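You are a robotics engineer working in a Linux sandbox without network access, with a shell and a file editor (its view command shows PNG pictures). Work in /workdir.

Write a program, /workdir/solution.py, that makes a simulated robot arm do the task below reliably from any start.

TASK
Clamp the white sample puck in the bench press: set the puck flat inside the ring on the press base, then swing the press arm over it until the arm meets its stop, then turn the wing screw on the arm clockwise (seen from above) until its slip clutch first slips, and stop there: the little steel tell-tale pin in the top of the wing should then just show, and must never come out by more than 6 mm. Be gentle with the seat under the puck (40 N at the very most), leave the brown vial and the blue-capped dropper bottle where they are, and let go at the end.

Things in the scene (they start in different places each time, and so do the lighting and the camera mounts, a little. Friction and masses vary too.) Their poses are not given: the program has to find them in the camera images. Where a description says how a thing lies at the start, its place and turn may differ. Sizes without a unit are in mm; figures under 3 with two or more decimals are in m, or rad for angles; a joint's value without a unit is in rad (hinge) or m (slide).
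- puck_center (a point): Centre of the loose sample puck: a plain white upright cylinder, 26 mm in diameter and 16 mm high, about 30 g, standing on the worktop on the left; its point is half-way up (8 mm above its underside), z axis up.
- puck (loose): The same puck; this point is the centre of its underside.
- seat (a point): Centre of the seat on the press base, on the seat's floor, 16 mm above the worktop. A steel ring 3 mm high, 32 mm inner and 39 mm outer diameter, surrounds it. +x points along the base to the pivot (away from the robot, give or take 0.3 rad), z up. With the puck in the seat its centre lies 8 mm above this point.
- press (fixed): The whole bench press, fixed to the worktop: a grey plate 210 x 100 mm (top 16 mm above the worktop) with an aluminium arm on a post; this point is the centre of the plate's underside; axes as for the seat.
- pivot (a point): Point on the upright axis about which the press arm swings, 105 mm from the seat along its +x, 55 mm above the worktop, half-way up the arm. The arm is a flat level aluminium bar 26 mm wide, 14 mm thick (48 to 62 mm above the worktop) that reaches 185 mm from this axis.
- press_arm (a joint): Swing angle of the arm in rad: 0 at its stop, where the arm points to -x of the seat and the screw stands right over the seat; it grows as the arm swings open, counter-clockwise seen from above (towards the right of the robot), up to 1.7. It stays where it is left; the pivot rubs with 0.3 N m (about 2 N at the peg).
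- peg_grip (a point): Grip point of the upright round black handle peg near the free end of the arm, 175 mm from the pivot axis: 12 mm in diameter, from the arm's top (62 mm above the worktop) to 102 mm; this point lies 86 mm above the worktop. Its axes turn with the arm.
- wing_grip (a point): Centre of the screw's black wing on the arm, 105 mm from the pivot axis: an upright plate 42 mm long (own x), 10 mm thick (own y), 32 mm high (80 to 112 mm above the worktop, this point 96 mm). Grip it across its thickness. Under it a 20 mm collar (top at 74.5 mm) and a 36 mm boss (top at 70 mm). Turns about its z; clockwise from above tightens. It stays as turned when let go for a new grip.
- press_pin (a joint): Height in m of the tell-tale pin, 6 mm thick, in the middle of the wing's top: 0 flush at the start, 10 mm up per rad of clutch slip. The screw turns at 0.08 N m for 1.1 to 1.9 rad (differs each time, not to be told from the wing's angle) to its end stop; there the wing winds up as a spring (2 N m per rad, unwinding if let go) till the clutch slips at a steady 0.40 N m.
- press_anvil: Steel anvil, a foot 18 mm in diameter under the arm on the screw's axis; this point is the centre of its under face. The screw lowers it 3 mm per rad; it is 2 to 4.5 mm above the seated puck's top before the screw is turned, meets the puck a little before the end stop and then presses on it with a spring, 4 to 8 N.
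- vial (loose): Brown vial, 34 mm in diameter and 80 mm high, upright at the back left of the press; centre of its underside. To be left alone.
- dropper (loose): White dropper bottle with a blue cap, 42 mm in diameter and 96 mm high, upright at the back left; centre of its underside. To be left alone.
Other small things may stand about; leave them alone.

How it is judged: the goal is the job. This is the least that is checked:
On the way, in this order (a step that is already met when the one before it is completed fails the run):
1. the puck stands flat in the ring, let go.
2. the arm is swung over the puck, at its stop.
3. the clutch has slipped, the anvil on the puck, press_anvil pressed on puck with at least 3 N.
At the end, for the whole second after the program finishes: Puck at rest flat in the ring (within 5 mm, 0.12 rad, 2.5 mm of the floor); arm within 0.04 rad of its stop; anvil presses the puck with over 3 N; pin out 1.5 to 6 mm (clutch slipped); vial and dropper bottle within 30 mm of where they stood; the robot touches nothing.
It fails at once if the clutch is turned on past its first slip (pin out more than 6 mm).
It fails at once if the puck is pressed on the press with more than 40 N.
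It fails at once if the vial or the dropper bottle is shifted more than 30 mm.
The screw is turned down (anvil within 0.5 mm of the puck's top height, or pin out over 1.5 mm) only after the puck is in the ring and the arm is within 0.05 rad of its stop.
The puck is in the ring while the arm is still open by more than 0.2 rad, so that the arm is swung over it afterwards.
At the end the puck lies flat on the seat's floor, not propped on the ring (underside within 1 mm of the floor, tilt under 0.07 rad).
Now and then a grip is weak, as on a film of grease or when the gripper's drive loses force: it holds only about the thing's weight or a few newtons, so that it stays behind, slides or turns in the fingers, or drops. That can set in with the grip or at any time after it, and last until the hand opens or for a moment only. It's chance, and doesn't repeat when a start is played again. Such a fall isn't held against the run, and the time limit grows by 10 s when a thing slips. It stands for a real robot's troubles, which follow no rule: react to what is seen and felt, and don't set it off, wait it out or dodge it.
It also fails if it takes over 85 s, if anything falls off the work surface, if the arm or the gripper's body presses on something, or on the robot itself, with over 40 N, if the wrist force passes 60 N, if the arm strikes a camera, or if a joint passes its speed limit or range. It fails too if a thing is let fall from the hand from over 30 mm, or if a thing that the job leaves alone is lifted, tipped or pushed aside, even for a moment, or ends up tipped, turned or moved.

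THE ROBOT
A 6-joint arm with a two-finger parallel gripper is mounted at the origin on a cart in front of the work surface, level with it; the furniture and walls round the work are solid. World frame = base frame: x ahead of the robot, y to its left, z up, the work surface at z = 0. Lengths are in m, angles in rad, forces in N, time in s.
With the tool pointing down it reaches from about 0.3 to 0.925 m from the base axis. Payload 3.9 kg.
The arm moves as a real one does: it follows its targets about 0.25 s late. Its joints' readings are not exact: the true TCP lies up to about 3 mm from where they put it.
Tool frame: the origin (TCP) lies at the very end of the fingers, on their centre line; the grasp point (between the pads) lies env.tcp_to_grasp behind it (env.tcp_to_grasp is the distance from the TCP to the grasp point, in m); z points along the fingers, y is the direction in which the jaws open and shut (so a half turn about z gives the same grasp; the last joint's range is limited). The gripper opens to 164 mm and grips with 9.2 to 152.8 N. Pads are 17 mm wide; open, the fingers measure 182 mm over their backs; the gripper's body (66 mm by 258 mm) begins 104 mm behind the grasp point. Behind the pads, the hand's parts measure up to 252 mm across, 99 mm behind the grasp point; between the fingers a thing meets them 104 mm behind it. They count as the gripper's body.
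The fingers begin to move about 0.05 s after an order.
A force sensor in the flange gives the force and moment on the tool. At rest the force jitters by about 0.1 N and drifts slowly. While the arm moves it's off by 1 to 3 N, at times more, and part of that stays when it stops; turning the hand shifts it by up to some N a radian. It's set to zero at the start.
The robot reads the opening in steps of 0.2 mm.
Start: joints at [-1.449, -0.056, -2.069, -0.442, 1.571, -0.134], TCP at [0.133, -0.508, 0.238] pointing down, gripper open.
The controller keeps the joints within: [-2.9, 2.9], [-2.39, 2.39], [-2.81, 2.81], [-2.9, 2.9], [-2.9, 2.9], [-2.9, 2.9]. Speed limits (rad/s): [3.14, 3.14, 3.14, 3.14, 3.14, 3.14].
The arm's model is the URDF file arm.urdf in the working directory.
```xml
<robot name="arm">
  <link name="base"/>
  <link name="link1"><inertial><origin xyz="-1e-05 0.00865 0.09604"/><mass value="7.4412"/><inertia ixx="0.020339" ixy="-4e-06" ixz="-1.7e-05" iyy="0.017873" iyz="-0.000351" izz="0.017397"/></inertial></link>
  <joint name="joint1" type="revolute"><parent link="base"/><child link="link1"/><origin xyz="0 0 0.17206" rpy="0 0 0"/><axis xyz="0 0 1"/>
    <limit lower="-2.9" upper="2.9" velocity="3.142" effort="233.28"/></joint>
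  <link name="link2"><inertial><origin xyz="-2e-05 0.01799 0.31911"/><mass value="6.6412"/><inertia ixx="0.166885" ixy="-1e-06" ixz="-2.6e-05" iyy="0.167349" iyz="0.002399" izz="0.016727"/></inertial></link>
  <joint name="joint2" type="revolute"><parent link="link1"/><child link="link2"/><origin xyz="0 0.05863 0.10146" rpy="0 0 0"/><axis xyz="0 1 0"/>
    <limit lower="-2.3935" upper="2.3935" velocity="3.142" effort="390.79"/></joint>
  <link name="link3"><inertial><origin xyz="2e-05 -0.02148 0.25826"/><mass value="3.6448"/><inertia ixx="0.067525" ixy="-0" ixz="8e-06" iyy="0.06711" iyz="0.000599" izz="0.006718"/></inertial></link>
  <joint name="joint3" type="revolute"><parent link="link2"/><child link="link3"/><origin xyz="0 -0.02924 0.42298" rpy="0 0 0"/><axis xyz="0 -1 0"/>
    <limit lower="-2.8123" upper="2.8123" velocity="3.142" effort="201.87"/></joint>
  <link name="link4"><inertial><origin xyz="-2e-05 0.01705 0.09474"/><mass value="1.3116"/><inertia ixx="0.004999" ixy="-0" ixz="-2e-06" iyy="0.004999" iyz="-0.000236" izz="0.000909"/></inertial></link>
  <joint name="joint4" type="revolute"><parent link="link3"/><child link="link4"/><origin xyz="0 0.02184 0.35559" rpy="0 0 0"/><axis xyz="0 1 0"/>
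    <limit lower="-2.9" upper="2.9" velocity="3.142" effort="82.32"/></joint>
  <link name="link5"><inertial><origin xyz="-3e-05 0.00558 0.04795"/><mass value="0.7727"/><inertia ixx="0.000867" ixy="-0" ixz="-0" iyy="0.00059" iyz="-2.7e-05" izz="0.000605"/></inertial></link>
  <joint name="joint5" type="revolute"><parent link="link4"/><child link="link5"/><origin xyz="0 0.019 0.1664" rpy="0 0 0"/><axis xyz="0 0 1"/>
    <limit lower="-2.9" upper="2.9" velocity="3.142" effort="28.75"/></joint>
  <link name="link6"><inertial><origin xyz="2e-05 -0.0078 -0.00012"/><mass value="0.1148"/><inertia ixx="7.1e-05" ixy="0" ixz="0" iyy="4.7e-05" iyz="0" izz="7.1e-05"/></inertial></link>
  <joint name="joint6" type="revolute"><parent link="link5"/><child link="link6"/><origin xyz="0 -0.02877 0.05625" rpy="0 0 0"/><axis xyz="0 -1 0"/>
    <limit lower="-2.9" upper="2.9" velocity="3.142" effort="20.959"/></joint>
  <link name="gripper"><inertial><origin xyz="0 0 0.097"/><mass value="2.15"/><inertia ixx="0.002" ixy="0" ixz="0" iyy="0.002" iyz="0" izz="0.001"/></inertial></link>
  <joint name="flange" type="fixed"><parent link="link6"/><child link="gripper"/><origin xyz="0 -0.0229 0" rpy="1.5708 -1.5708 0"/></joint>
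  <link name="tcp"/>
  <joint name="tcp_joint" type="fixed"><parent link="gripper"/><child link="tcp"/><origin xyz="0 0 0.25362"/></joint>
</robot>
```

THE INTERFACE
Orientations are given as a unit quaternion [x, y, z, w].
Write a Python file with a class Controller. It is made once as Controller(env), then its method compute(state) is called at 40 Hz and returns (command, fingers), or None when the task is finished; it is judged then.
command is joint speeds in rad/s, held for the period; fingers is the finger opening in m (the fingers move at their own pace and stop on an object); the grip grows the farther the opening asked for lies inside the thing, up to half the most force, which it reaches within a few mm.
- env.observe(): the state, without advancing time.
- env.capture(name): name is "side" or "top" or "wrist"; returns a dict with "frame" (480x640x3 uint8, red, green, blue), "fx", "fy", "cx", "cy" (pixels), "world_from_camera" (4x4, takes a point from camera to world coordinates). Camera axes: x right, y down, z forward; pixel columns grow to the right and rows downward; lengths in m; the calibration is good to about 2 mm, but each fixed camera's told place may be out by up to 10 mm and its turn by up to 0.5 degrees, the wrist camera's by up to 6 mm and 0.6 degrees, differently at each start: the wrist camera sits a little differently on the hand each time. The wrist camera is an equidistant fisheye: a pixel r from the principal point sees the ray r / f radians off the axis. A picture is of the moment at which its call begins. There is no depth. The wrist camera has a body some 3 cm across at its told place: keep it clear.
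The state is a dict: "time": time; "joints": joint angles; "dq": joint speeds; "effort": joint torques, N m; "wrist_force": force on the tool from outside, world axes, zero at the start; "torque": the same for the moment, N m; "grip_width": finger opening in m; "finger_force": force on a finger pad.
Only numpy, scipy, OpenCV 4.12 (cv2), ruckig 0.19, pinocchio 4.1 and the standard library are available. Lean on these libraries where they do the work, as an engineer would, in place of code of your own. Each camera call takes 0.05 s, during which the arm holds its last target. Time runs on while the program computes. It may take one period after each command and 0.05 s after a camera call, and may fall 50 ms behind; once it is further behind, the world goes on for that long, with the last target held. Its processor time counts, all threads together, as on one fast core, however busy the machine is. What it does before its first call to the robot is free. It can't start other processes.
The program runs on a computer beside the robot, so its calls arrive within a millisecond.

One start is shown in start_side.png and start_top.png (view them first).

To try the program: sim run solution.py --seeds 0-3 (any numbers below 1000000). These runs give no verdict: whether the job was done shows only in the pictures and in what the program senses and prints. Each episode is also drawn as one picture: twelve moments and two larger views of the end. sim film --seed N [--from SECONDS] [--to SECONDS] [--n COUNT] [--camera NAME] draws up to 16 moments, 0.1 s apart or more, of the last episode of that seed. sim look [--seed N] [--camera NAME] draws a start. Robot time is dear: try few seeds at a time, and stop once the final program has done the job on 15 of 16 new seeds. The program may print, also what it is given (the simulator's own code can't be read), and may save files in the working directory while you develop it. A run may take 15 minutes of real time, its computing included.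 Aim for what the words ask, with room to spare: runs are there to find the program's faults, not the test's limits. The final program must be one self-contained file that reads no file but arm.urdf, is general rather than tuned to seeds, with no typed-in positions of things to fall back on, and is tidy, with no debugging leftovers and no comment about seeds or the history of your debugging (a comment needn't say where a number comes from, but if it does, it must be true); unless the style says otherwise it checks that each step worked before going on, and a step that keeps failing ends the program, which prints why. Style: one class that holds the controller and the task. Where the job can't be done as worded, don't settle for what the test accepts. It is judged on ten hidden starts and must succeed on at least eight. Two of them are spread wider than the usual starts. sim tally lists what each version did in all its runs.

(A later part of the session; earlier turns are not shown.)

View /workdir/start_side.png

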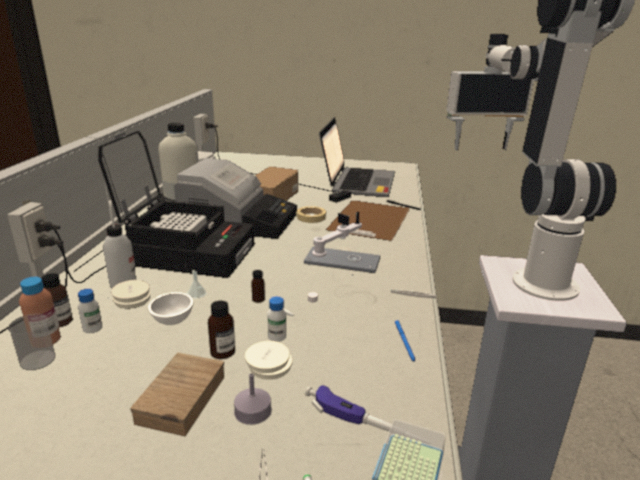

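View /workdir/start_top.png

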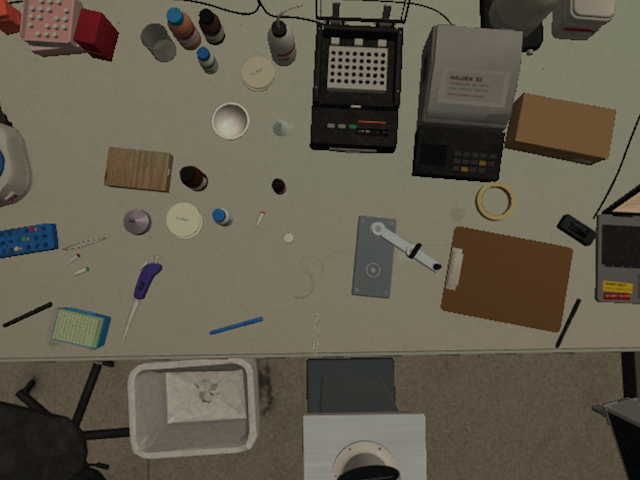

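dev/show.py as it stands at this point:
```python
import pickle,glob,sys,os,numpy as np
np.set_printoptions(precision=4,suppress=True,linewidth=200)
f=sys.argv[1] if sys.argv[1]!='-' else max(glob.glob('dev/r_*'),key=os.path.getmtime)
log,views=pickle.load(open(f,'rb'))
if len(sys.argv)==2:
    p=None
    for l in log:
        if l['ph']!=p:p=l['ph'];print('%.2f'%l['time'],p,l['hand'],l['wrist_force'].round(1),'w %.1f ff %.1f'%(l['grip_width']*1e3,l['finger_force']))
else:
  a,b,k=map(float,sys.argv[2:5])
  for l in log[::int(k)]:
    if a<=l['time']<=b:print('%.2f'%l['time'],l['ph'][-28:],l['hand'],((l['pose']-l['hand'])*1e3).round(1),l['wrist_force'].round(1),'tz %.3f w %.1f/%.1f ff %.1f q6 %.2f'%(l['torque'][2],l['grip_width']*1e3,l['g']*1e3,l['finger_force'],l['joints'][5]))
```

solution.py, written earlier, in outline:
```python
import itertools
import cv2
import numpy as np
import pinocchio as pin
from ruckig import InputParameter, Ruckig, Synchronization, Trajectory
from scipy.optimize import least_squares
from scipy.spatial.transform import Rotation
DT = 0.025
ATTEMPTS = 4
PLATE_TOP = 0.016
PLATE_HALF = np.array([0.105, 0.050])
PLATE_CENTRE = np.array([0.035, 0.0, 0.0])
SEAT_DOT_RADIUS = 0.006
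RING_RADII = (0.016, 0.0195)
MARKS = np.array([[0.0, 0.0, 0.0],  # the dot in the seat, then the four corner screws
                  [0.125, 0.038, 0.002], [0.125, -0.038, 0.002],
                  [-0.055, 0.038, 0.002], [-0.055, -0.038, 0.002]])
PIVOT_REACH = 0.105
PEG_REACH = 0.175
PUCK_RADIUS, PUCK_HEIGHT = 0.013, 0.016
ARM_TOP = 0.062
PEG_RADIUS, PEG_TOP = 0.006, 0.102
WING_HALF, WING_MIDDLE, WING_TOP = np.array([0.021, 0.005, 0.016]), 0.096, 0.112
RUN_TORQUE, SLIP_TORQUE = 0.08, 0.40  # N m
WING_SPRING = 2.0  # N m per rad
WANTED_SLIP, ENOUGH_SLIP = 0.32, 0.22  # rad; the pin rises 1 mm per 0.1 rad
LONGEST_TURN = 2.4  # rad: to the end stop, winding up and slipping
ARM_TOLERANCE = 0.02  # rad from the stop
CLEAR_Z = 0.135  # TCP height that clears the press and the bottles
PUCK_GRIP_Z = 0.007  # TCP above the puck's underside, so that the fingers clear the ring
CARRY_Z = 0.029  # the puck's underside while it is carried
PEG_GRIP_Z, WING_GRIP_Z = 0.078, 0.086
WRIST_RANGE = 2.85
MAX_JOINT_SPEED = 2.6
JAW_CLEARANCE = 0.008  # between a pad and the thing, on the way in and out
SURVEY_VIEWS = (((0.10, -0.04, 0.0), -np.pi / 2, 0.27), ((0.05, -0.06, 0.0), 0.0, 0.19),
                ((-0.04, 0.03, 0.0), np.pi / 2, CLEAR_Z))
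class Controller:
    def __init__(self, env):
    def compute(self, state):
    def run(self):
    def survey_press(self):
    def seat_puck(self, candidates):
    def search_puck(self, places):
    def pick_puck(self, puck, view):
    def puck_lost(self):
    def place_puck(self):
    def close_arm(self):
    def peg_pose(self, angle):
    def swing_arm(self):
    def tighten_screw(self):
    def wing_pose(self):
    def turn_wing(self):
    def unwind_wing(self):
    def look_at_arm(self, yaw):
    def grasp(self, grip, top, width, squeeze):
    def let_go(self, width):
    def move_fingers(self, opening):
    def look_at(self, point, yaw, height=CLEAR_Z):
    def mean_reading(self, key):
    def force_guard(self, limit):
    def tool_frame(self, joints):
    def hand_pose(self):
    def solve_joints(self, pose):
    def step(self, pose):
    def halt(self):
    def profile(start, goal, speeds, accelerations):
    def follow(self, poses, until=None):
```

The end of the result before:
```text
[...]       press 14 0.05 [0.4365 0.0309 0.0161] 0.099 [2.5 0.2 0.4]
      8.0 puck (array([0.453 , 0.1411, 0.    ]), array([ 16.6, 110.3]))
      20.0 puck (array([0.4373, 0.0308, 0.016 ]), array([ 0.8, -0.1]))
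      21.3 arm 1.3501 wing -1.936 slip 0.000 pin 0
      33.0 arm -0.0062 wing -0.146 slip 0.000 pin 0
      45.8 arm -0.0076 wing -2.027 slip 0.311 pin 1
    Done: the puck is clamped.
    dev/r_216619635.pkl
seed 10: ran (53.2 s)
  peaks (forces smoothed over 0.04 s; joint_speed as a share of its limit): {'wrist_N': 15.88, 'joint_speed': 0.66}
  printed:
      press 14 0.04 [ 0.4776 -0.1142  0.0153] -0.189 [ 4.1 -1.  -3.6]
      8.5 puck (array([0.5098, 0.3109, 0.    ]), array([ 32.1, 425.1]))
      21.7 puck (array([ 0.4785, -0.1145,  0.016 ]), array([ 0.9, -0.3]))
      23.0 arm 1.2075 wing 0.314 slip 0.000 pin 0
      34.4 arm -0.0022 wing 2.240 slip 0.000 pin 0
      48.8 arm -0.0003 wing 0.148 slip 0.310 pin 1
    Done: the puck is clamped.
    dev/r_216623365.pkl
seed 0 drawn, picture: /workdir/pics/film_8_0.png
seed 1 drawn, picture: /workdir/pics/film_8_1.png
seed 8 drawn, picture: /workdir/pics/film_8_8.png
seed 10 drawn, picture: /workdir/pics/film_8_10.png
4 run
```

```bash
cd /workdir; cat > dev/an.py <<'E'
import sys;sys.path.insert(0,'.')
import pickle,glob,os,numpy as np,cv2
from scipy.optimize import least_squares
np.set_printoptions(precision=1,suppress=True,linewidth=200)
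import solution as S
fs=sorted(glob.glob('dev/r_*'),key=os.path.getmtime)[-int(sys.argv[1]):]
tiles=[]
for f in fs:
    log,views=pickle.load(open(f,'rb'))
    class Env:
        def observe(s):return log[0]
        def capture(s,n):return views[0]
    c=S.Controller(Env());l=views[-1];c.mount,c.seat,c.press_yaw=l['mount'],l['seat'],l['yaw']
    pk={}
    for x in log:
        k='/'.join([p for p in x['ph'].split('/') if p in('pick_puck','place_puck','swing_arm','turn_wing','close_arm','tighten_screw','seat_puck','let_go')][-2:])
        n=np.linalg.norm(x['wrist_force'])
        if n>pk.get(k,(0,))[0]:pk[k]=(n,x['time'],x['wrist_force'])
    print(f,'q6 %.2f..%.2f'%(min(x['joints'][5] for x in log),max(x['joints'][5] for x in log)),'q3 %.2f'%min(x['joints'][2] for x in log))
    for k,v in pk.items():
        if v[0]>9:print('    ',k,'%.1f N at %.1f'%v[:2],v[2])
    z=[x for x in log if 'place_puck' in x['ph']]
    if z:print('     touch z %.1f'%(z[-1]['hand'][2]*1e3))
    ob=[]
    for v in views[-2:]:
        v['image']=v['frame'].astype('f4');p=c.project(v,c.on_arm(0,.105,.115))
        t=cv2.resize(cv2.getRectSubPix(v['frame'],(50,50),tuple(p)),None,fx=5,fy=5,interpolation=cv2.INTER_CUBIC);tiles.append(t[...,::-1])
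        pts=c.on_arm(0,.105,.115)+c.grid(.008,.00025);g=c.sample(v,pts).mean(2)
        sc,q=c.peak(c.correlate(g,c.band(.00375,.00025,-1,.003)),pts);ob.append((v,c.project(v,q)))
    r=least_squares(lambda x:np.ravel([c.project(v,x)-p for v,p in ob]),c.on_arm(0,.105,.115),x_scale=1e-3)
    print('     pin height %.1f mm'%((r.x[2]-c.seat[2]+.016-.112)*1e3),r.fun)
while len(tiles)%8:tiles.append(tiles[0]*0)
cv2.imwrite('dev/m.png',np.vstack([np.hstack(tiles[i:i+8]) for i in range(0,len(tiles),8)]))
E
python3 dev/an.py 4
```

View /workdir/dev/m.png

```text
dev/r_216616629.pkl q6 -1.93..1.60 q3 -2.36
      14.6 N at 6.2 [-5.7 13.4  0.2]
     seat_puck 16.6 N at 8.1 [-8.6 14.2  0.1]
     seat_puck/pick_puck 15.2 N at 9.3 [-7.7 13.2 -0.1]
     seat_puck/place_puck 15.8 N at 13.4 [-8.3 13.4  0. ]
     seat_puck/let_go 16.1 N at 17.6 [-9.5 11.4  6.2]
     close_arm 15.5 N at 20.5 [-7.4 13.5  0.8]
     close_arm/swing_arm 13.9 N at 25.1 [-5.  13.   0.7]
     close_arm/let_go 10.4 N at 30.8 [ 2.5 10.1 -0. ]
     tighten_screw 14.6 N at 34.4 [-9.8 10.8 -0.1]
     tighten_screw/turn_wing 25.0 N at 41.5 [-14.5  11.1  17.1]
     tighten_screw/let_go 22.5 N at 44.0 [-12.7   8.2  16.7]
     touch z 23.0
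     pin height 0.9 mm [ 0.  -0.4  0.   0.4]
dev/r_216619635.pkl q6 -1.94..2.26 q3 -2.72
      16.7 N at 6.3 [10.  13.3  0.4]
     seat_puck 18.3 N at 7.6 [10.9 14.6  0.3]
     seat_puck/pick_puck 17.7 N at 8.9 [10.2 14.4 -0.7]
     seat_puck/place_puck 18.2 N at 13.3 [10.6 14.8  0.2]
     seat_puck/let_go 17.6 N at 17.3 [ 7.1 12.9  9.6]
     close_arm 17.3 N at 20.6 [ 9.8 14.3 -0.7]
     close_arm/swing_arm 17.6 N at 26.7 [14.7  9.6 -1. ]
     close_arm/let_go 14.7 N at 31.0 [13.4 -5.7 -1.9]
     tighten_screw 13.2 N at 37.0 [10.2  8.4  0.3]
     tighten_screw/turn_wing 10.3 N at 37.5 [10.3  0.6 -0.7]
     touch z 23.0
     pin height 2.8 mm [ 0.  -0.8  0.   0.8]
dev/r_216622525.pkl q6 -1.85..1.68 q3 -2.37
      20.4 N at 5.9 [-10.2 -17.7   0.3]
     seat_puck 22.6 N at 7.3 [ -8.9 -20.7  -0.8]
     seat_puck/pick_puck 22.2 N at 8.9 [-10.4 -19.6  -0.6]
     seat_puck/place_puck 21.3 N at 14.7 [ -8.9 -19.3  -0.4]
     seat_puck/let_go 21.0 N at 18.2 [ -9.8 -17.8   5.1]
     close_arm 20.5 N at 21.7 [-10.1 -17.8  -0.1]
     close_arm/swing_arm 20.8 N at 26.9 [-11.4 -17.3  -2.2]
     close_arm/let_go 17.0 N at 31.6 [-14.4  -9.    1.6]
     tighten_screw 21.1 N at 37.2 [ -4.2 -20.7   0.4]
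     tighten_screw/turn_wing 33.3 N at 42.5 [-28.   -2.3  17.9]
     tighten_screw/let_go 33.8 N at 43.8 [-28.6  -3.4  17.6]
     touch z 23.3
     pin height 2.0 mm [ 0.  -0.4  0.   0.4]
dev/r_216623365.pkl q6 -2.62..1.49 q3 -2.59
     close_arm/let_go 10.2 N at 32.3 [ 0.7 -9.7 -3. ]
     tighten_screw 12.4 N at 39.5 [11.8  3.6 -1.1]
     tighten_screw/turn_wing 14.7 N at 46.0 [-7.1  2.6 12.6]
     tighten_screw/let_go 14.4 N at 46.1 [-7.2  1.3 12.4]
     touch z 23.3
     pin height 1.3 mm [ 0.  -0.7  0.   0.7]
```

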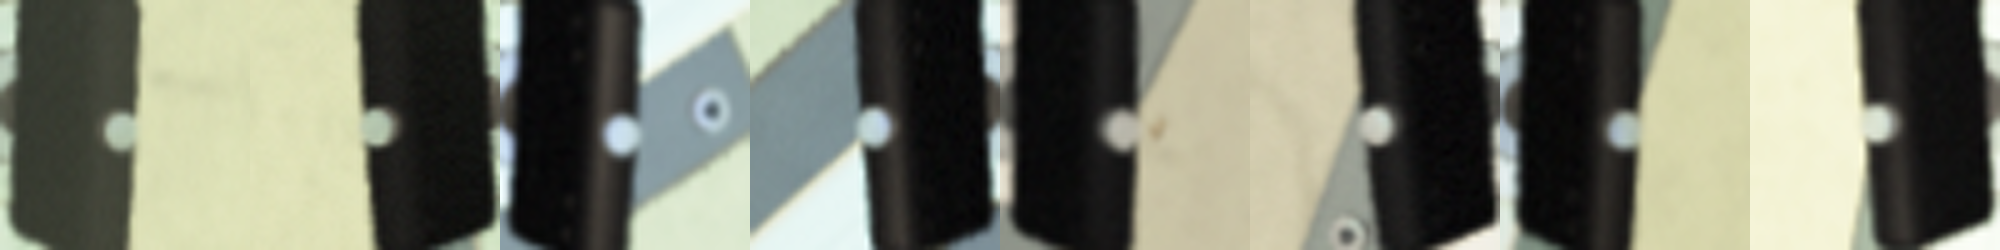

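```bash
cd /workdir; python3 dev/show.py dev/r_216622525.pkl 36.8 45 8 | cut -c1-170;  python3 dev/show.py dev/r_216616629.pkl 36 45 8| cut -c1-170; python3 - <<'E'
import pickle,numpy as np,glob
np.set_printoptions(precision=3,suppress=True)
for f in sorted(glob.glob('dev/r_2166*')):
    log,v=pickle.load(open(f,'rb'));print(f)
    rows=[(l['joints'][5],l['joints'][0],*l['wrist_force'],l['torque'][2]) for a,l in zip(log,log[1:]) if 'look_at/settle' in a['ph'] and a['ph']!=l['ph']]
    print(np.array(sorted(rows)))
E
```

```text
36.85 hten_screw/grasp/move/follow [0.5801 0.0285 0.1153 1.7771] [-0.   0.  -5.9 -0.1] [ -4.5 -19.4   0.8] tz 0.186 w 25.9/26.0 ff 0.0 q6 -1.85
37.05 hten_screw/grasp/move/follow [0.5801 0.0285 0.1107 1.7771] [ 0.   0.  -6.4 -0.1] [ -4.2 -20.   -0.4] tz 0.186 w 25.9/26.0 ff 0.0 q6 -1.85
37.25 hten_screw/grasp/move/follow [0.5801 0.0285 0.1058 1.7771] [ 0.   0.  -6.4 -0.1] [ -4.3 -20.4   0.5] tz 0.190 w 25.9/26.0 ff 0.0 q6 -1.85
37.45 hten_screw/grasp/move/follow [0.5801 0.0285 0.1009 1.7771] [ 0.   0.  -6.5 -0.1] [ -4.  -19.9   0.2] tz 0.199 w 25.9/26.0 ff 0.0 q6 -1.85
37.65 hten_screw/grasp/move/follow [0.5801 0.0285 0.0959 1.7771] [ 0.   0.  -6.5 -0.1] [ -4.8 -20.1   0.4] tz 0.192 w 25.9/26.0 ff 0.0 q6 -1.85
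37.85 hten_screw/grasp/move/follow [0.5801 0.0285 0.0909 1.7771] [ 0.   0.  -4.9 -0.1] [ -4.7 -19.7   0.4] tz 0.189 w 25.9/26.0 ff 0.0 q6 -1.85
38.05 n/tighten_screw/grasp/settle [0.58   0.0285 0.0871 1.7771] [ 0.1  0.  -1.1 -0.1] [ -4.8 -19.4  -0.2] tz 0.187 w 25.9/26.0 ff 0.0 q6 -1.85
38.25 ten_screw/grasp/mean_reading [0.5801 0.0285 0.0862 1.7771] [-0.   0.  -0.2 -0.1] [ -4.3 -20.   -0.3] tz 0.197 w 25.9/26.0 ff 0.0 q6 -1.85
38.45 ten_screw/grasp/move_fingers [0.5801 0.0285 0.086  1.7771] [-0.   0.  -0.  -0.1] [ -4.1 -19.8  -0.2] tz 0.195 w 13.5/4.0 ff 0.0 q6 -1.85
38.65 run/tighten_screw/turn_wing [0.5801 0.0285 0.086  1.7771] [-0.   0.  -0.  -7.6] [ -3.4 -19.5  -0.1] tz 0.198 w 9.6/4.0 ff 76.4 q6 -1.85
38.85 run/tighten_screw/turn_wing [0.5801 0.0285 0.086  1.7695] [ -0.    0.   -0.  -71.3] [ -3.7 -19.8   0. ] tz 0.225 w 9.6/4.0 ff 76.4 q6 -1.84
39.05 run/tighten_screw/turn_wing [0.5801 0.0285 0.086  1.7164] [  -0.     0.    -0.  -108.2] [ -5.6 -18.9   1.2] tz 0.274 w 9.6/4.0 ff 76.4 q6 -1.79
39.25 run/tighten_screw/turn_wing [0.5801 0.0285 0.086  1.6351] [  -0.     0.     0.  -116.9] [ -7.9 -19.3   1.8] tz 0.274 w 9.6/4.0 ff 76.4 q6 -1.71
39.45 run/tighten_screw/turn_wing [0.58   0.0285 0.086  1.5467] [   0.     0.     0.  -118.5] [ -9.5 -19.6   3.8] tz 0.281 w 9.6/4.0 ff 76.4 q6 -1.62
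39.65 run/tighten_screw/turn_wing [0.58   0.0285 0.0859 1.457 ] [   0.1    0.     0.1 -118.8] [-11.1 -18.2   4.8] tz 0.287 w 9.6/4.0 ff 76.4 q6 -1.53
39.85 run/tighten_screw/turn_wing [0.58   0.0285 0.0859 1.3671] [   0.1    0.     0.1 -118.8] [-13.  -17.6   5.8] tz 0.274 w 9.6/4.0 ff 76.4 q6 -1.44
40.05 run/tighten_screw/turn_wing [0.5799 0.0285 0.0859 1.2771] [   0.1    0.     0.1 -118.9] [-14.9 -16.6   6.1] tz 0.278 w 9.6/4.0 ff 76.4 q6 -1.35
40.25 run/tighten_screw/turn_wing [0.5799 0.0285 0.0859 1.1871] [   0.2    0.     0.1 -118.9] [-16.9 -16.9   8.1] tz 0.287 w 9.6/4.0 ff 76.4 q6 -1.26
40.45 run/tighten_screw/turn_wing [0.5799 0.0285 0.0858 1.0971] [   0.2    0.     0.2 -118.9] [-18.3 -14.6   9.1] tz 0.280 w 9.6/4.0 ff 76.4 q6 -1.17
40.65 run/tighten_screw/turn_wing [0.5798 0.0285 0.0858 1.0071] [   0.2   -0.     0.2 -118.9] [-19.7 -13.5  10.9] tz 0.279 w 9.6/4.0 ff 76.4 q6 -1.08
40.85 run/tighten_screw/turn_wing [0.5798 0.0286 0.0858 0.9172] [   0.3   -0.     0.2 -118.9] [-22. -12.  11.] tz 0.286 w 9.6/4.0 ff 76.4 q6 -0.99
41.05 run/tighten_screw/turn_wing [0.5798 0.0286 0.0858 0.8272] [   0.3   -0.1    0.2 -119. ] [-22.8 -11.7  11.8] tz 0.289 w 9.6/4.0 ff 76.4 q6 -0.90
41.25 run/tighten_screw/turn_wing [0.5798 0.0286 0.0858 0.7372] [   0.3   -0.1    0.2 -119. ] [-23.6 -10.6  12.7] tz 0.282 w 9.6/4.0 ff 76.4 q6 -0.81
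41.45 run/tighten_screw/turn_wing [0.5797 0.0287 0.0858 0.6472] [   0.3   -0.2    0.2 -119. ] [-24.2  -9.1  13.7] tz 0.282 w 9.6/4.0 ff 76.4 q6 -0.72
41.65 run/tighten_screw/turn_wing [0.5797 0.0287 0.0857 0.5572] [   0.3   -0.2    0.3 -119. ] [-26.4  -7.8  13.8] tz 0.284 w 9.6/4.0 ff 76.4 q6 -0.63
41.85 run/tighten_screw/turn_wing [0.5797 0.0288 0.0857 0.4678] [   0.4   -0.3    0.3 -119.5] [-27.2  -6.9  14.9] tz 0.480 w 9.6/4.0 ff 76.4 q6 -0.54
42.05 run/tighten_screw/turn_wing [0.5797 0.0289 0.0857 0.378 ] [   0.4   -0.3    0.3 -119.8] [-27.   -5.6  14.9] tz 0.570 w 9.6/4.0 ff 76.5 q6 -0.45
42.25 run/tighten_screw/turn_wing [0.5797 0.0289 0.0857 0.288 ] [   0.4   -0.4    0.3 -119.8] [-26.8  -4.5  16.5] tz 0.558 w 9.6/4.0 ff 76.5 q6 -0.36
42.45 run/tighten_screw/turn_wing [0.5797 0.029  0.0857 0.198 ] [   0.4   -0.5    0.3 -111.6] [-27.9  -3.   16.6] tz 0.555 w 9.6/4.0 ff 76.5 q6 -0.27
42.65 run/tighten_screw/turn_wing [0.5797 0.0291 0.0857 0.1175] [  0.4  -0.5   0.3 -47.9] [-27.3  -2.   17.1] tz 0.541 w 9.6/4.0 ff 76.5 q6 -0.19
42.85 run/tighten_screw/turn_wing [0.5797 0.0291 0.0857 0.0814] [  0.4  -0.6   0.3 -13.4] [-27.3  -0.8  17.7] tz 0.540 w 9.6/4.0 ff 76.5 q6 -0.15
43.05 ing/unwind_wing/mean_reading [0.5797 0.0291 0.0857 0.0716] [ 0.4 -0.6  0.3 -3.7] [-27.5  -0.9  17.4] tz 0.530 w 9.6/4.0 ff 76.5 q6 -0.14
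43.25 wing/unwind_wing/move/follow [0.5797 0.0291 0.0857 0.0695] [ 0.4 -0.6  0.3  5. ] [-27.6  -1.   17.5] tz 0.539 w 9.6/4.0 ff 76.5 q6 -0.14
43.45 wing/unwind_wing/move/follow [0.5797 0.0291 0.0857 0.0776] [  0.4  -0.6   0.3 103.2] [-27.7  -1.1  17.3] tz 0.505 w 9.6/4.0 ff 76.5 q6 -0.15
43.65 wing/unwind_wing/move/follow [0.5797 0.0291 0.0857 0.1514] [ 0.4 -0.6  0.3 87. ] [-27.9  -2.8  17.4] tz 0.352 w 9.6/4.0 ff 76.4 q6 -0.22
43.85 /tighten_screw/let_go/settle [0.5797 0.0291 0.0857 0.2157] [ 0.4 -0.5  0.3 22.7] [-27.8  -4.4  16.9] tz 0.264 w 9.6/4.0 ff 76.4 q6 -0.29
44.05 en_screw/let_go/move_fingers [0.5797 0.0291 0.0857 0.2332] [ 0.4 -0.5  0.3  5.3] [-27.4  -5.7  16.9] tz 0.229 w 9.6/26.0 ff 76.4 q6 -0.31
44.25 en_screw/let_go/move_fingers [0.5796 0.0287 0.0856 0.2369] [ 0.4 -0.2  0.4  1.6] [-11.6  -8.1  -0.4] tz 0.117 w 24.6/26.0 ff 0.0 q6 -0.31
44.45 ten_screw/let_go/move/follow [0.5796 0.0286 0.0856 0.238 ] [ 0.4 -0.1  0.4  0.4] [-12.1  -7.9  -0.6] tz 0.116 w 25.9/26.0 ff 0.0 q6 -0.31
44.65 ten_screw/let_go/move/follow [0.5797 0.0286 0.0856 0.2383] [ 0.4 -0.  14.   0.1] [-11.8  -8.3  -1. ] tz 0.115 w 25.9/26.0 ff 0.0 q6 -0.31
44.85 ten_screw/let_go/move/follow [0.5796 0.0286 0.0958 0.2385] [ 0.5 -0.  33.8 -0. ] [-12.2  -7.4  -1.5] tz 0.109 w 25.9/26.0 ff 0.0 q6 -0.31
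36.11 hten_screw/grasp/move/follow [0.566  0.1304 0.1083 2.0348] [ 0.   0.  -6.4 -0.1] [-9.4  9.8  0. ] tz 0.126 w 25.9/26.0 ff 0.0 q6 -1.93
36.31 hten_screw/grasp/move/follow [0.5661 0.1304 0.1034 2.0348] [ 0.   0.  -6.5 -0.1] [-9.4 10.3  0.4] tz 0.134 w 25.9/26.0 ff 0.0 q6 -1.93
36.51 hten_screw/grasp/move/follow [0.5661 0.1304 0.0984 2.0348] [ 0.   0.  -6.5 -0.1] [-9.   9.7 -0.3] tz 0.124 w 25.9/26.0 ff 0.0 q6 -1.93
36.71 hten_screw/grasp/move/follow [0.5661 0.1304 0.0934 2.0348] [ 0.   0.  -6.5 -0.1] [-8.8  9.8  0.8] tz 0.114 w 25.9/26.0 ff 0.0 q6 -1.93
36.91 n/tighten_screw/grasp/settle [0.566  0.1304 0.0886 2.0348] [ 0.   0.  -2.6 -0.1] [-9.3  9.3  0.7] tz 0.116 w 25.9/26.0 ff 0.0 q6 -1.93
37.11 ten_screw/grasp/mean_reading [0.566  0.1304 0.0865 2.0348] [ 0.   0.  -0.5 -0.1] [-9.  10.   0.7] tz 0.123 w 25.9/26.0 ff 0.0 q6 -1.93
37.31 ten_screw/grasp/move_fingers [0.5661 0.1304 0.0861 2.0348] [-0.   0.  -0.1 -0.1] [-8.7 10.   0.4] tz 0.115 w 24.8/4.0 ff 0.0 q6 -1.93
37.51 ten_screw/grasp/move_fingers [0.5661 0.1304 0.0861 2.0349] [-0.1 -0.  -0.1 -0.1] [-6.9 10.8 -0.3] tz 0.102 w 9.6/4.0 ff 76.3 q6 -1.93
37.71 run/tighten_screw/turn_wing [0.5661 0.1304 0.086  2.0349] [ -0.1  -0.   -0.  -35.1] [-7.1 11.  -0.2] tz 0.105 w 9.6/4.0 ff 76.3 q6 -1.93
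37.91 run/tighten_screw/turn_wing [0.5661 0.1304 0.086  2.0066] [ -0.1  -0.   -0.  -95.7] [-7.1 11.9  0.3] tz 0.195 w 9.6/4.0 ff 76.3 q6 -1.90
38.11 run/tighten_screw/turn_wing [0.5661 0.1304 0.086  1.9352] [  -0.1   -0.    -0.  -114.3] [-8.2 10.9  0.2] tz 0.201 w 9.6/4.0 ff 76.3 q6 -1.83
38.31 run/tighten_screw/turn_wing [0.5661 0.1304 0.086  1.849 ] [  -0.    -0.    -0.  -118.1] [-8.1 10.3  1.1] tz 0.207 w 9.6/4.0 ff 76.3 q6 -1.74
38.51 run/tighten_screw/turn_wing [0.5661 0.1304 0.086  1.7597] [   0.     0.     0.  -118.8] [-9.  11.1  2.9] tz 0.230 w 9.6/4.0 ff 76.3 q6 -1.65
38.71 run/tighten_screw/turn_wing [0.566  0.1304 0.086  1.6699] [   0.     0.     0.  -118.9] [-9.9 11.5  4.4] tz 0.239 w 9.6/4.0 ff 76.3 q6 -1.56
38.91 run/tighten_screw/turn_wing [0.566  0.1304 0.0859 1.5799] [   0.1    0.     0.1 -118.9] [-10.1  11.3   5. ] tz 0.241 w 9.6/4.0 ff 76.3 q6 -1.47
39.11 run/tighten_screw/turn_wing [0.566  0.1304 0.0859 1.4899] [   0.1    0.     0.1 -118.9] [-10.7  12.2   6.6] tz 0.261 w 9.6/4.0 ff 76.3 q6 -1.38
39.31 run/tighten_screw/turn_wing [0.5659 0.1304 0.0859 1.3999] [   0.1    0.     0.1 -118.9] [-11.6  12.    7.2] tz 0.268 w 9.6/4.0 ff 76.3 q6 -1.29
39.51 run/tighten_screw/turn_wing [0.5659 0.1304 0.0859 1.3099] [   0.2    0.     0.1 -118.9] [-11.8  11.9   8.5] tz 0.273 w 9.6/4.0 ff 76.3 q6 -1.20
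39.71 run/tighten_screw/turn_wing [0.5659 0.1304 0.0859 1.22  ] [   0.2   -0.     0.1 -119. ] [-12.8  12.1   9.2] tz 0.293 w 9.6/4.0 ff 76.3 q6 -1.11
39.91 run/tighten_screw/turn_wing [0.5658 0.1305 0.0858 1.13  ] [   0.2   -0.1    0.2 -119.1] [-12.8  11.5  10.1] tz 0.296 w 9.6/4.0 ff 76.3 q6 -1.02
40.11 run/tighten_screw/turn_wing [0.5658 0.1305 0.0858 1.0401] [   0.3   -0.1    0.2 -119.1] [-13.1  12.1  10.9] tz 0.294 w 9.6/4.0 ff 76.3 q6 -0.93
40.31 run/tighten_screw/turn_wing [0.5657 0.1305 0.0858 0.9502] [   0.3   -0.1    0.2 -119.2] [-13.1  12.2  11.5] tz 0.293 w 9.6/4.0 ff 76.3 q6 -0.84
40.51 run/tighten_screw/turn_wing [0.5657 0.1306 0.0858 0.8602] [   0.4   -0.2    0.2 -119.3] [-13.2  12.4  12.4] tz 0.299 w 9.6/4.0 ff 76.3 q6 -0.75
40.71 run/tighten_screw/turn_wing [0.5657 0.1306 0.0858 0.7703] [   0.4   -0.2    0.2 -119.4] [-13.8  11.8  13. ] tz 0.309 w 9.6/4.0 ff 76.3 q6 -0.66
40.91 run/tighten_screw/turn_wing [0.5657 0.1307 0.0858 0.6804] [   0.4   -0.3    0.2 -119.4] [-13.3  12.1  15.1] tz 0.320 w 9.6/4.0 ff 76.3 q6 -0.57
41.11 run/tighten_screw/turn_wing [0.5656 0.1307 0.0858 0.5905] [   0.4   -0.3    0.2 -119.5] [-13.9  11.5  14.9] tz 0.308 w 9.6/4.0 ff 76.3 q6 -0.48
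41.31 run/tighten_screw/turn_wing [0.5656 0.1308 0.0857 0.5005] [   0.4   -0.4    0.3 -119.6] [-13.3  11.8  15.3] tz 0.333 w 9.6/4.0 ff 76.3 q6 -0.39
41.51 run/tighten_screw/turn_wing [0.5656 0.1309 0.0857 0.4106] [   0.5   -0.5    0.3 -119.6] [-13.8  11.3  15.9] tz 0.321 w 9.6/4.0 ff 76.3 q6 -0.30
41.71 run/tighten_screw/turn_wing [0.5656 0.131  0.0857 0.3212] [   0.5   -0.5    0.3 -120.2] [-14.2  11.1  15.8] tz 0.517 w 9.6/4.0 ff 76.4 q6 -0.22
41.91 run/tighten_screw/turn_wing [0.5656 0.131  0.0857 0.2315] [   0.5   -0.6    0.3 -120.6] [-13.9  11.   16.1] tz 0.613 w 9.6/4.0 ff 76.5 q6 -0.13
42.11 run/tighten_screw/turn_wing [0.5655 0.1311 0.0857 0.1416] [   0.5   -0.7    0.3 -120.6] [-13.6   9.9  16.2] tz 0.581 w 9.6/4.0 ff 76.5 q6 -0.04
42.31 run/tighten_screw/turn_wing [0.5655 0.1312 0.0857 0.0516] [   0.5   -0.8    0.3 -112.1] [-12.1  10.1  17. ] tz 0.591 w 9.6/4.0 ff 76.5 q6 0.05
42.51 run/tighten_screw/turn_wing [ 0.5655  0.1312  0.0857 -0.0285] [  0.6  -0.8   0.3 -48.4] [-12.4  10.2  16.1] tz 0.570 w 9.6/4.0 ff 76.5 q6 0.13
42.71 run/tighten_screw/turn_wing [ 0.5655  0.1313  0.0857 -0.0644] [  0.6  -0.9   0.3 -14.2] [-12.9   9.9  15.9] tz 0.570 w 9.6/4.0 ff 76.5 q6 0.17
42.91 ing/unwind_wing/mean_reading [ 0.5655  0.1313  0.0857 -0.0741] [ 0.6 -0.9  0.3 -4.6] [-13.2   9.3  15.6] tz 0.557 w 9.6/4.0 ff 76.5 q6 0.18
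43.11 wing/unwind_wing/move/follow [ 0.5655  0.1313  0.0857 -0.0761] [ 0.6 -0.9  0.3  4.1] [-13.3   9.5  15.6] tz 0.557 w 9.6/4.0 ff 76.5 q6 0.18
43.31 wing/unwind_wing/move/follow [ 0.5655  0.1313  0.0857 -0.068 ] [  0.6  -0.9   0.3 109.7] [-13.1   9.5  15.8] tz 0.514 w 9.6/4.0 ff 76.5 q6 0.17
43.51 wing/unwind_wing/move/follow [0.5655 0.1313 0.0857 0.0121] [  0.6  -0.9   0.3 108.7] [-12.5   9.3  16.7] tz 0.364 w 9.6/4.0 ff 76.4 q6 0.09
43.71 /tighten_screw/let_go/settle [0.5655 0.1312 0.0857 0.0919] [ 0.6 -0.8  0.3 29.4] [-12.6   7.9  16.1] tz 0.240 w 9.6/4.0 ff 76.4 q6 0.01
43.91 en_screw/let_go/move_fingers [0.5655 0.1312 0.0857 0.1153] [ 0.6 -0.8  0.3  6. ] [-12.4   7.9  16.5] tz 0.211 w 9.6/26.0 ff 76.4 q6 -0.01
44.11 en_screw/let_go/move_fingers [0.5655 0.1311 0.0857 0.1203] [ 0.5 -0.7  0.3  1. ] [2.1 8.7 0.4] tz 0.145 w 23.5/26.0 ff 0.0 q6 -0.01
44.31 en_screw/let_go/move_fingers [0.5656 0.1309 0.0857 0.1215] [ 0.5 -0.5  0.3 -0.2] [2.3 8.8 0.1] tz 0.151 w 25.9/26.0 ff 0.0 q6 -0.02
44.51 ten_screw/let_go/move/follow [0.5656 0.1305 0.0857 0.1215] [ 0.4 -0.1 10.4 -0.2] [2.3 9.  0.6] tz 0.157 w 25.9/26.0 ff 0.0 q6 -0.02
44.71 ten_screw/let_go/move/follow [0.5654 0.1304 0.0932 0.1213] [ 0.7  0.1 33.6 -0. ] [ 1.5  9.  -2.3] tz 0.150 w 25.9/26.0 ff 0.0 q6 -0.02
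44.91 ten_screw/let_go/move/follow [0.5664 0.1304 0.1174 0.1213] [-0.3 -0.  17.6 -0. ] [2.3 8.9 0.6] tz 0.147 w 25.9/26.0 ff 0.0 q6 -0.02
dev/r_216616629.pkl
[[-1.778 -0.035 -7.795 11.664 -0.169  0.143]
 [-1.74   0.002 -6.906 11.848  0.313  0.133]
 [-1.544  0.198 -7.728 11.196  0.002  0.151]
 [-1.458 -0.165 -4.955 13.099  0.327  0.182]
 [-0.267 -0.145  2.007  9.504  0.239  0.158]
 [-0.173  0.     1.911  9.587  0.471  0.155]
 [-0.06   0.099  1.527  9.27   0.431  0.163]
 [-0.018  0.103  1.665  8.941 -0.13   0.153]
 [ 0.226  0.347  2.166  8.145  0.339  0.14 ]
 [ 1.598  0.202 -1.074  0.122 -0.133 -0.016]]
dev/r_216619635.pkl
[[-1.941 -0.271  9.206 12.673 -0.364  0.029]
 [-1.899 -0.237  9.978 11.948  0.188  0.047]
 [-1.844 -0.404 10.671 10.96  -0.345  0.01 ]
 [-1.703 -0.034  9.8   11.979  0.178  0.051]
 [-0.333 -0.24  10.35   1.661  0.255 -0.117]
 [-0.219 -0.13  10.295  1.296 -0.298 -0.1  ]
 [ 1.485  0.019 -0.932  0.849 -0.097  0.024]
 [ 1.976 -0.073 -2.734  5.668  0.336  0.109]
 [ 2.121  0.071 -3.473  4.891  0.091  0.097]
 [ 2.26   0.211 -2.719  4.283  0.218  0.09 ]]
dev/r_216622525.pkl
[[ -1.539  -0.216  -8.512 -17.299   0.053   0.18 ]
 [ -1.482  -0.158  -8.429 -17.601  -0.183   0.184]
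 [ -1.455  -0.381 -10.668 -15.426   0.116   0.175]
 [ -1.026   0.297  -9.139 -18.147   0.251   0.196]
 [ -0.565  -0.327 -11.863  -7.544  -0.106   0.111]
 [ -0.361  -0.123 -12.023  -7.657  -0.253   0.114]
 [ -0.1     0.139 -12.582  -8.243  -0.138   0.123]
 [  0.085  -0.164  -9.605  -3.168  -0.493   0.069]
 [  0.218  -0.04   -9.645  -2.95   -0.532   0.065]
 [  1.678   0.002   3.284  -1.563  -0.625  -0.003]]
dev/r_216623365.pkl
[[-1.921 -0.539  4.929 -2.584  0.128  0.082]
 [-1.892 -0.509  5.176 -1.925 -0.248  0.097]
 [-1.684 -0.671  3.403 -2.729  0.081  0.096]
 [-1.062  0.32   4.711 -2.638  0.261  0.071]
 [-0.781 -0.668  1.056 -3.285  0.264  0.1  ]
 [-0.585 -0.472  1.901 -4.245 -0.386  0.146]
 [-0.318 -0.505  1.26  -2.703 -0.045  0.103]
 [-0.27  -0.158  1.484 -3.727 -0.87   0.12 ]
 [-0.215 -0.413  1.165 -3.401  0.515  0.118]
 [ 1.49  -0.256 -0.263  0.888 -0.183 -0.016]]
```

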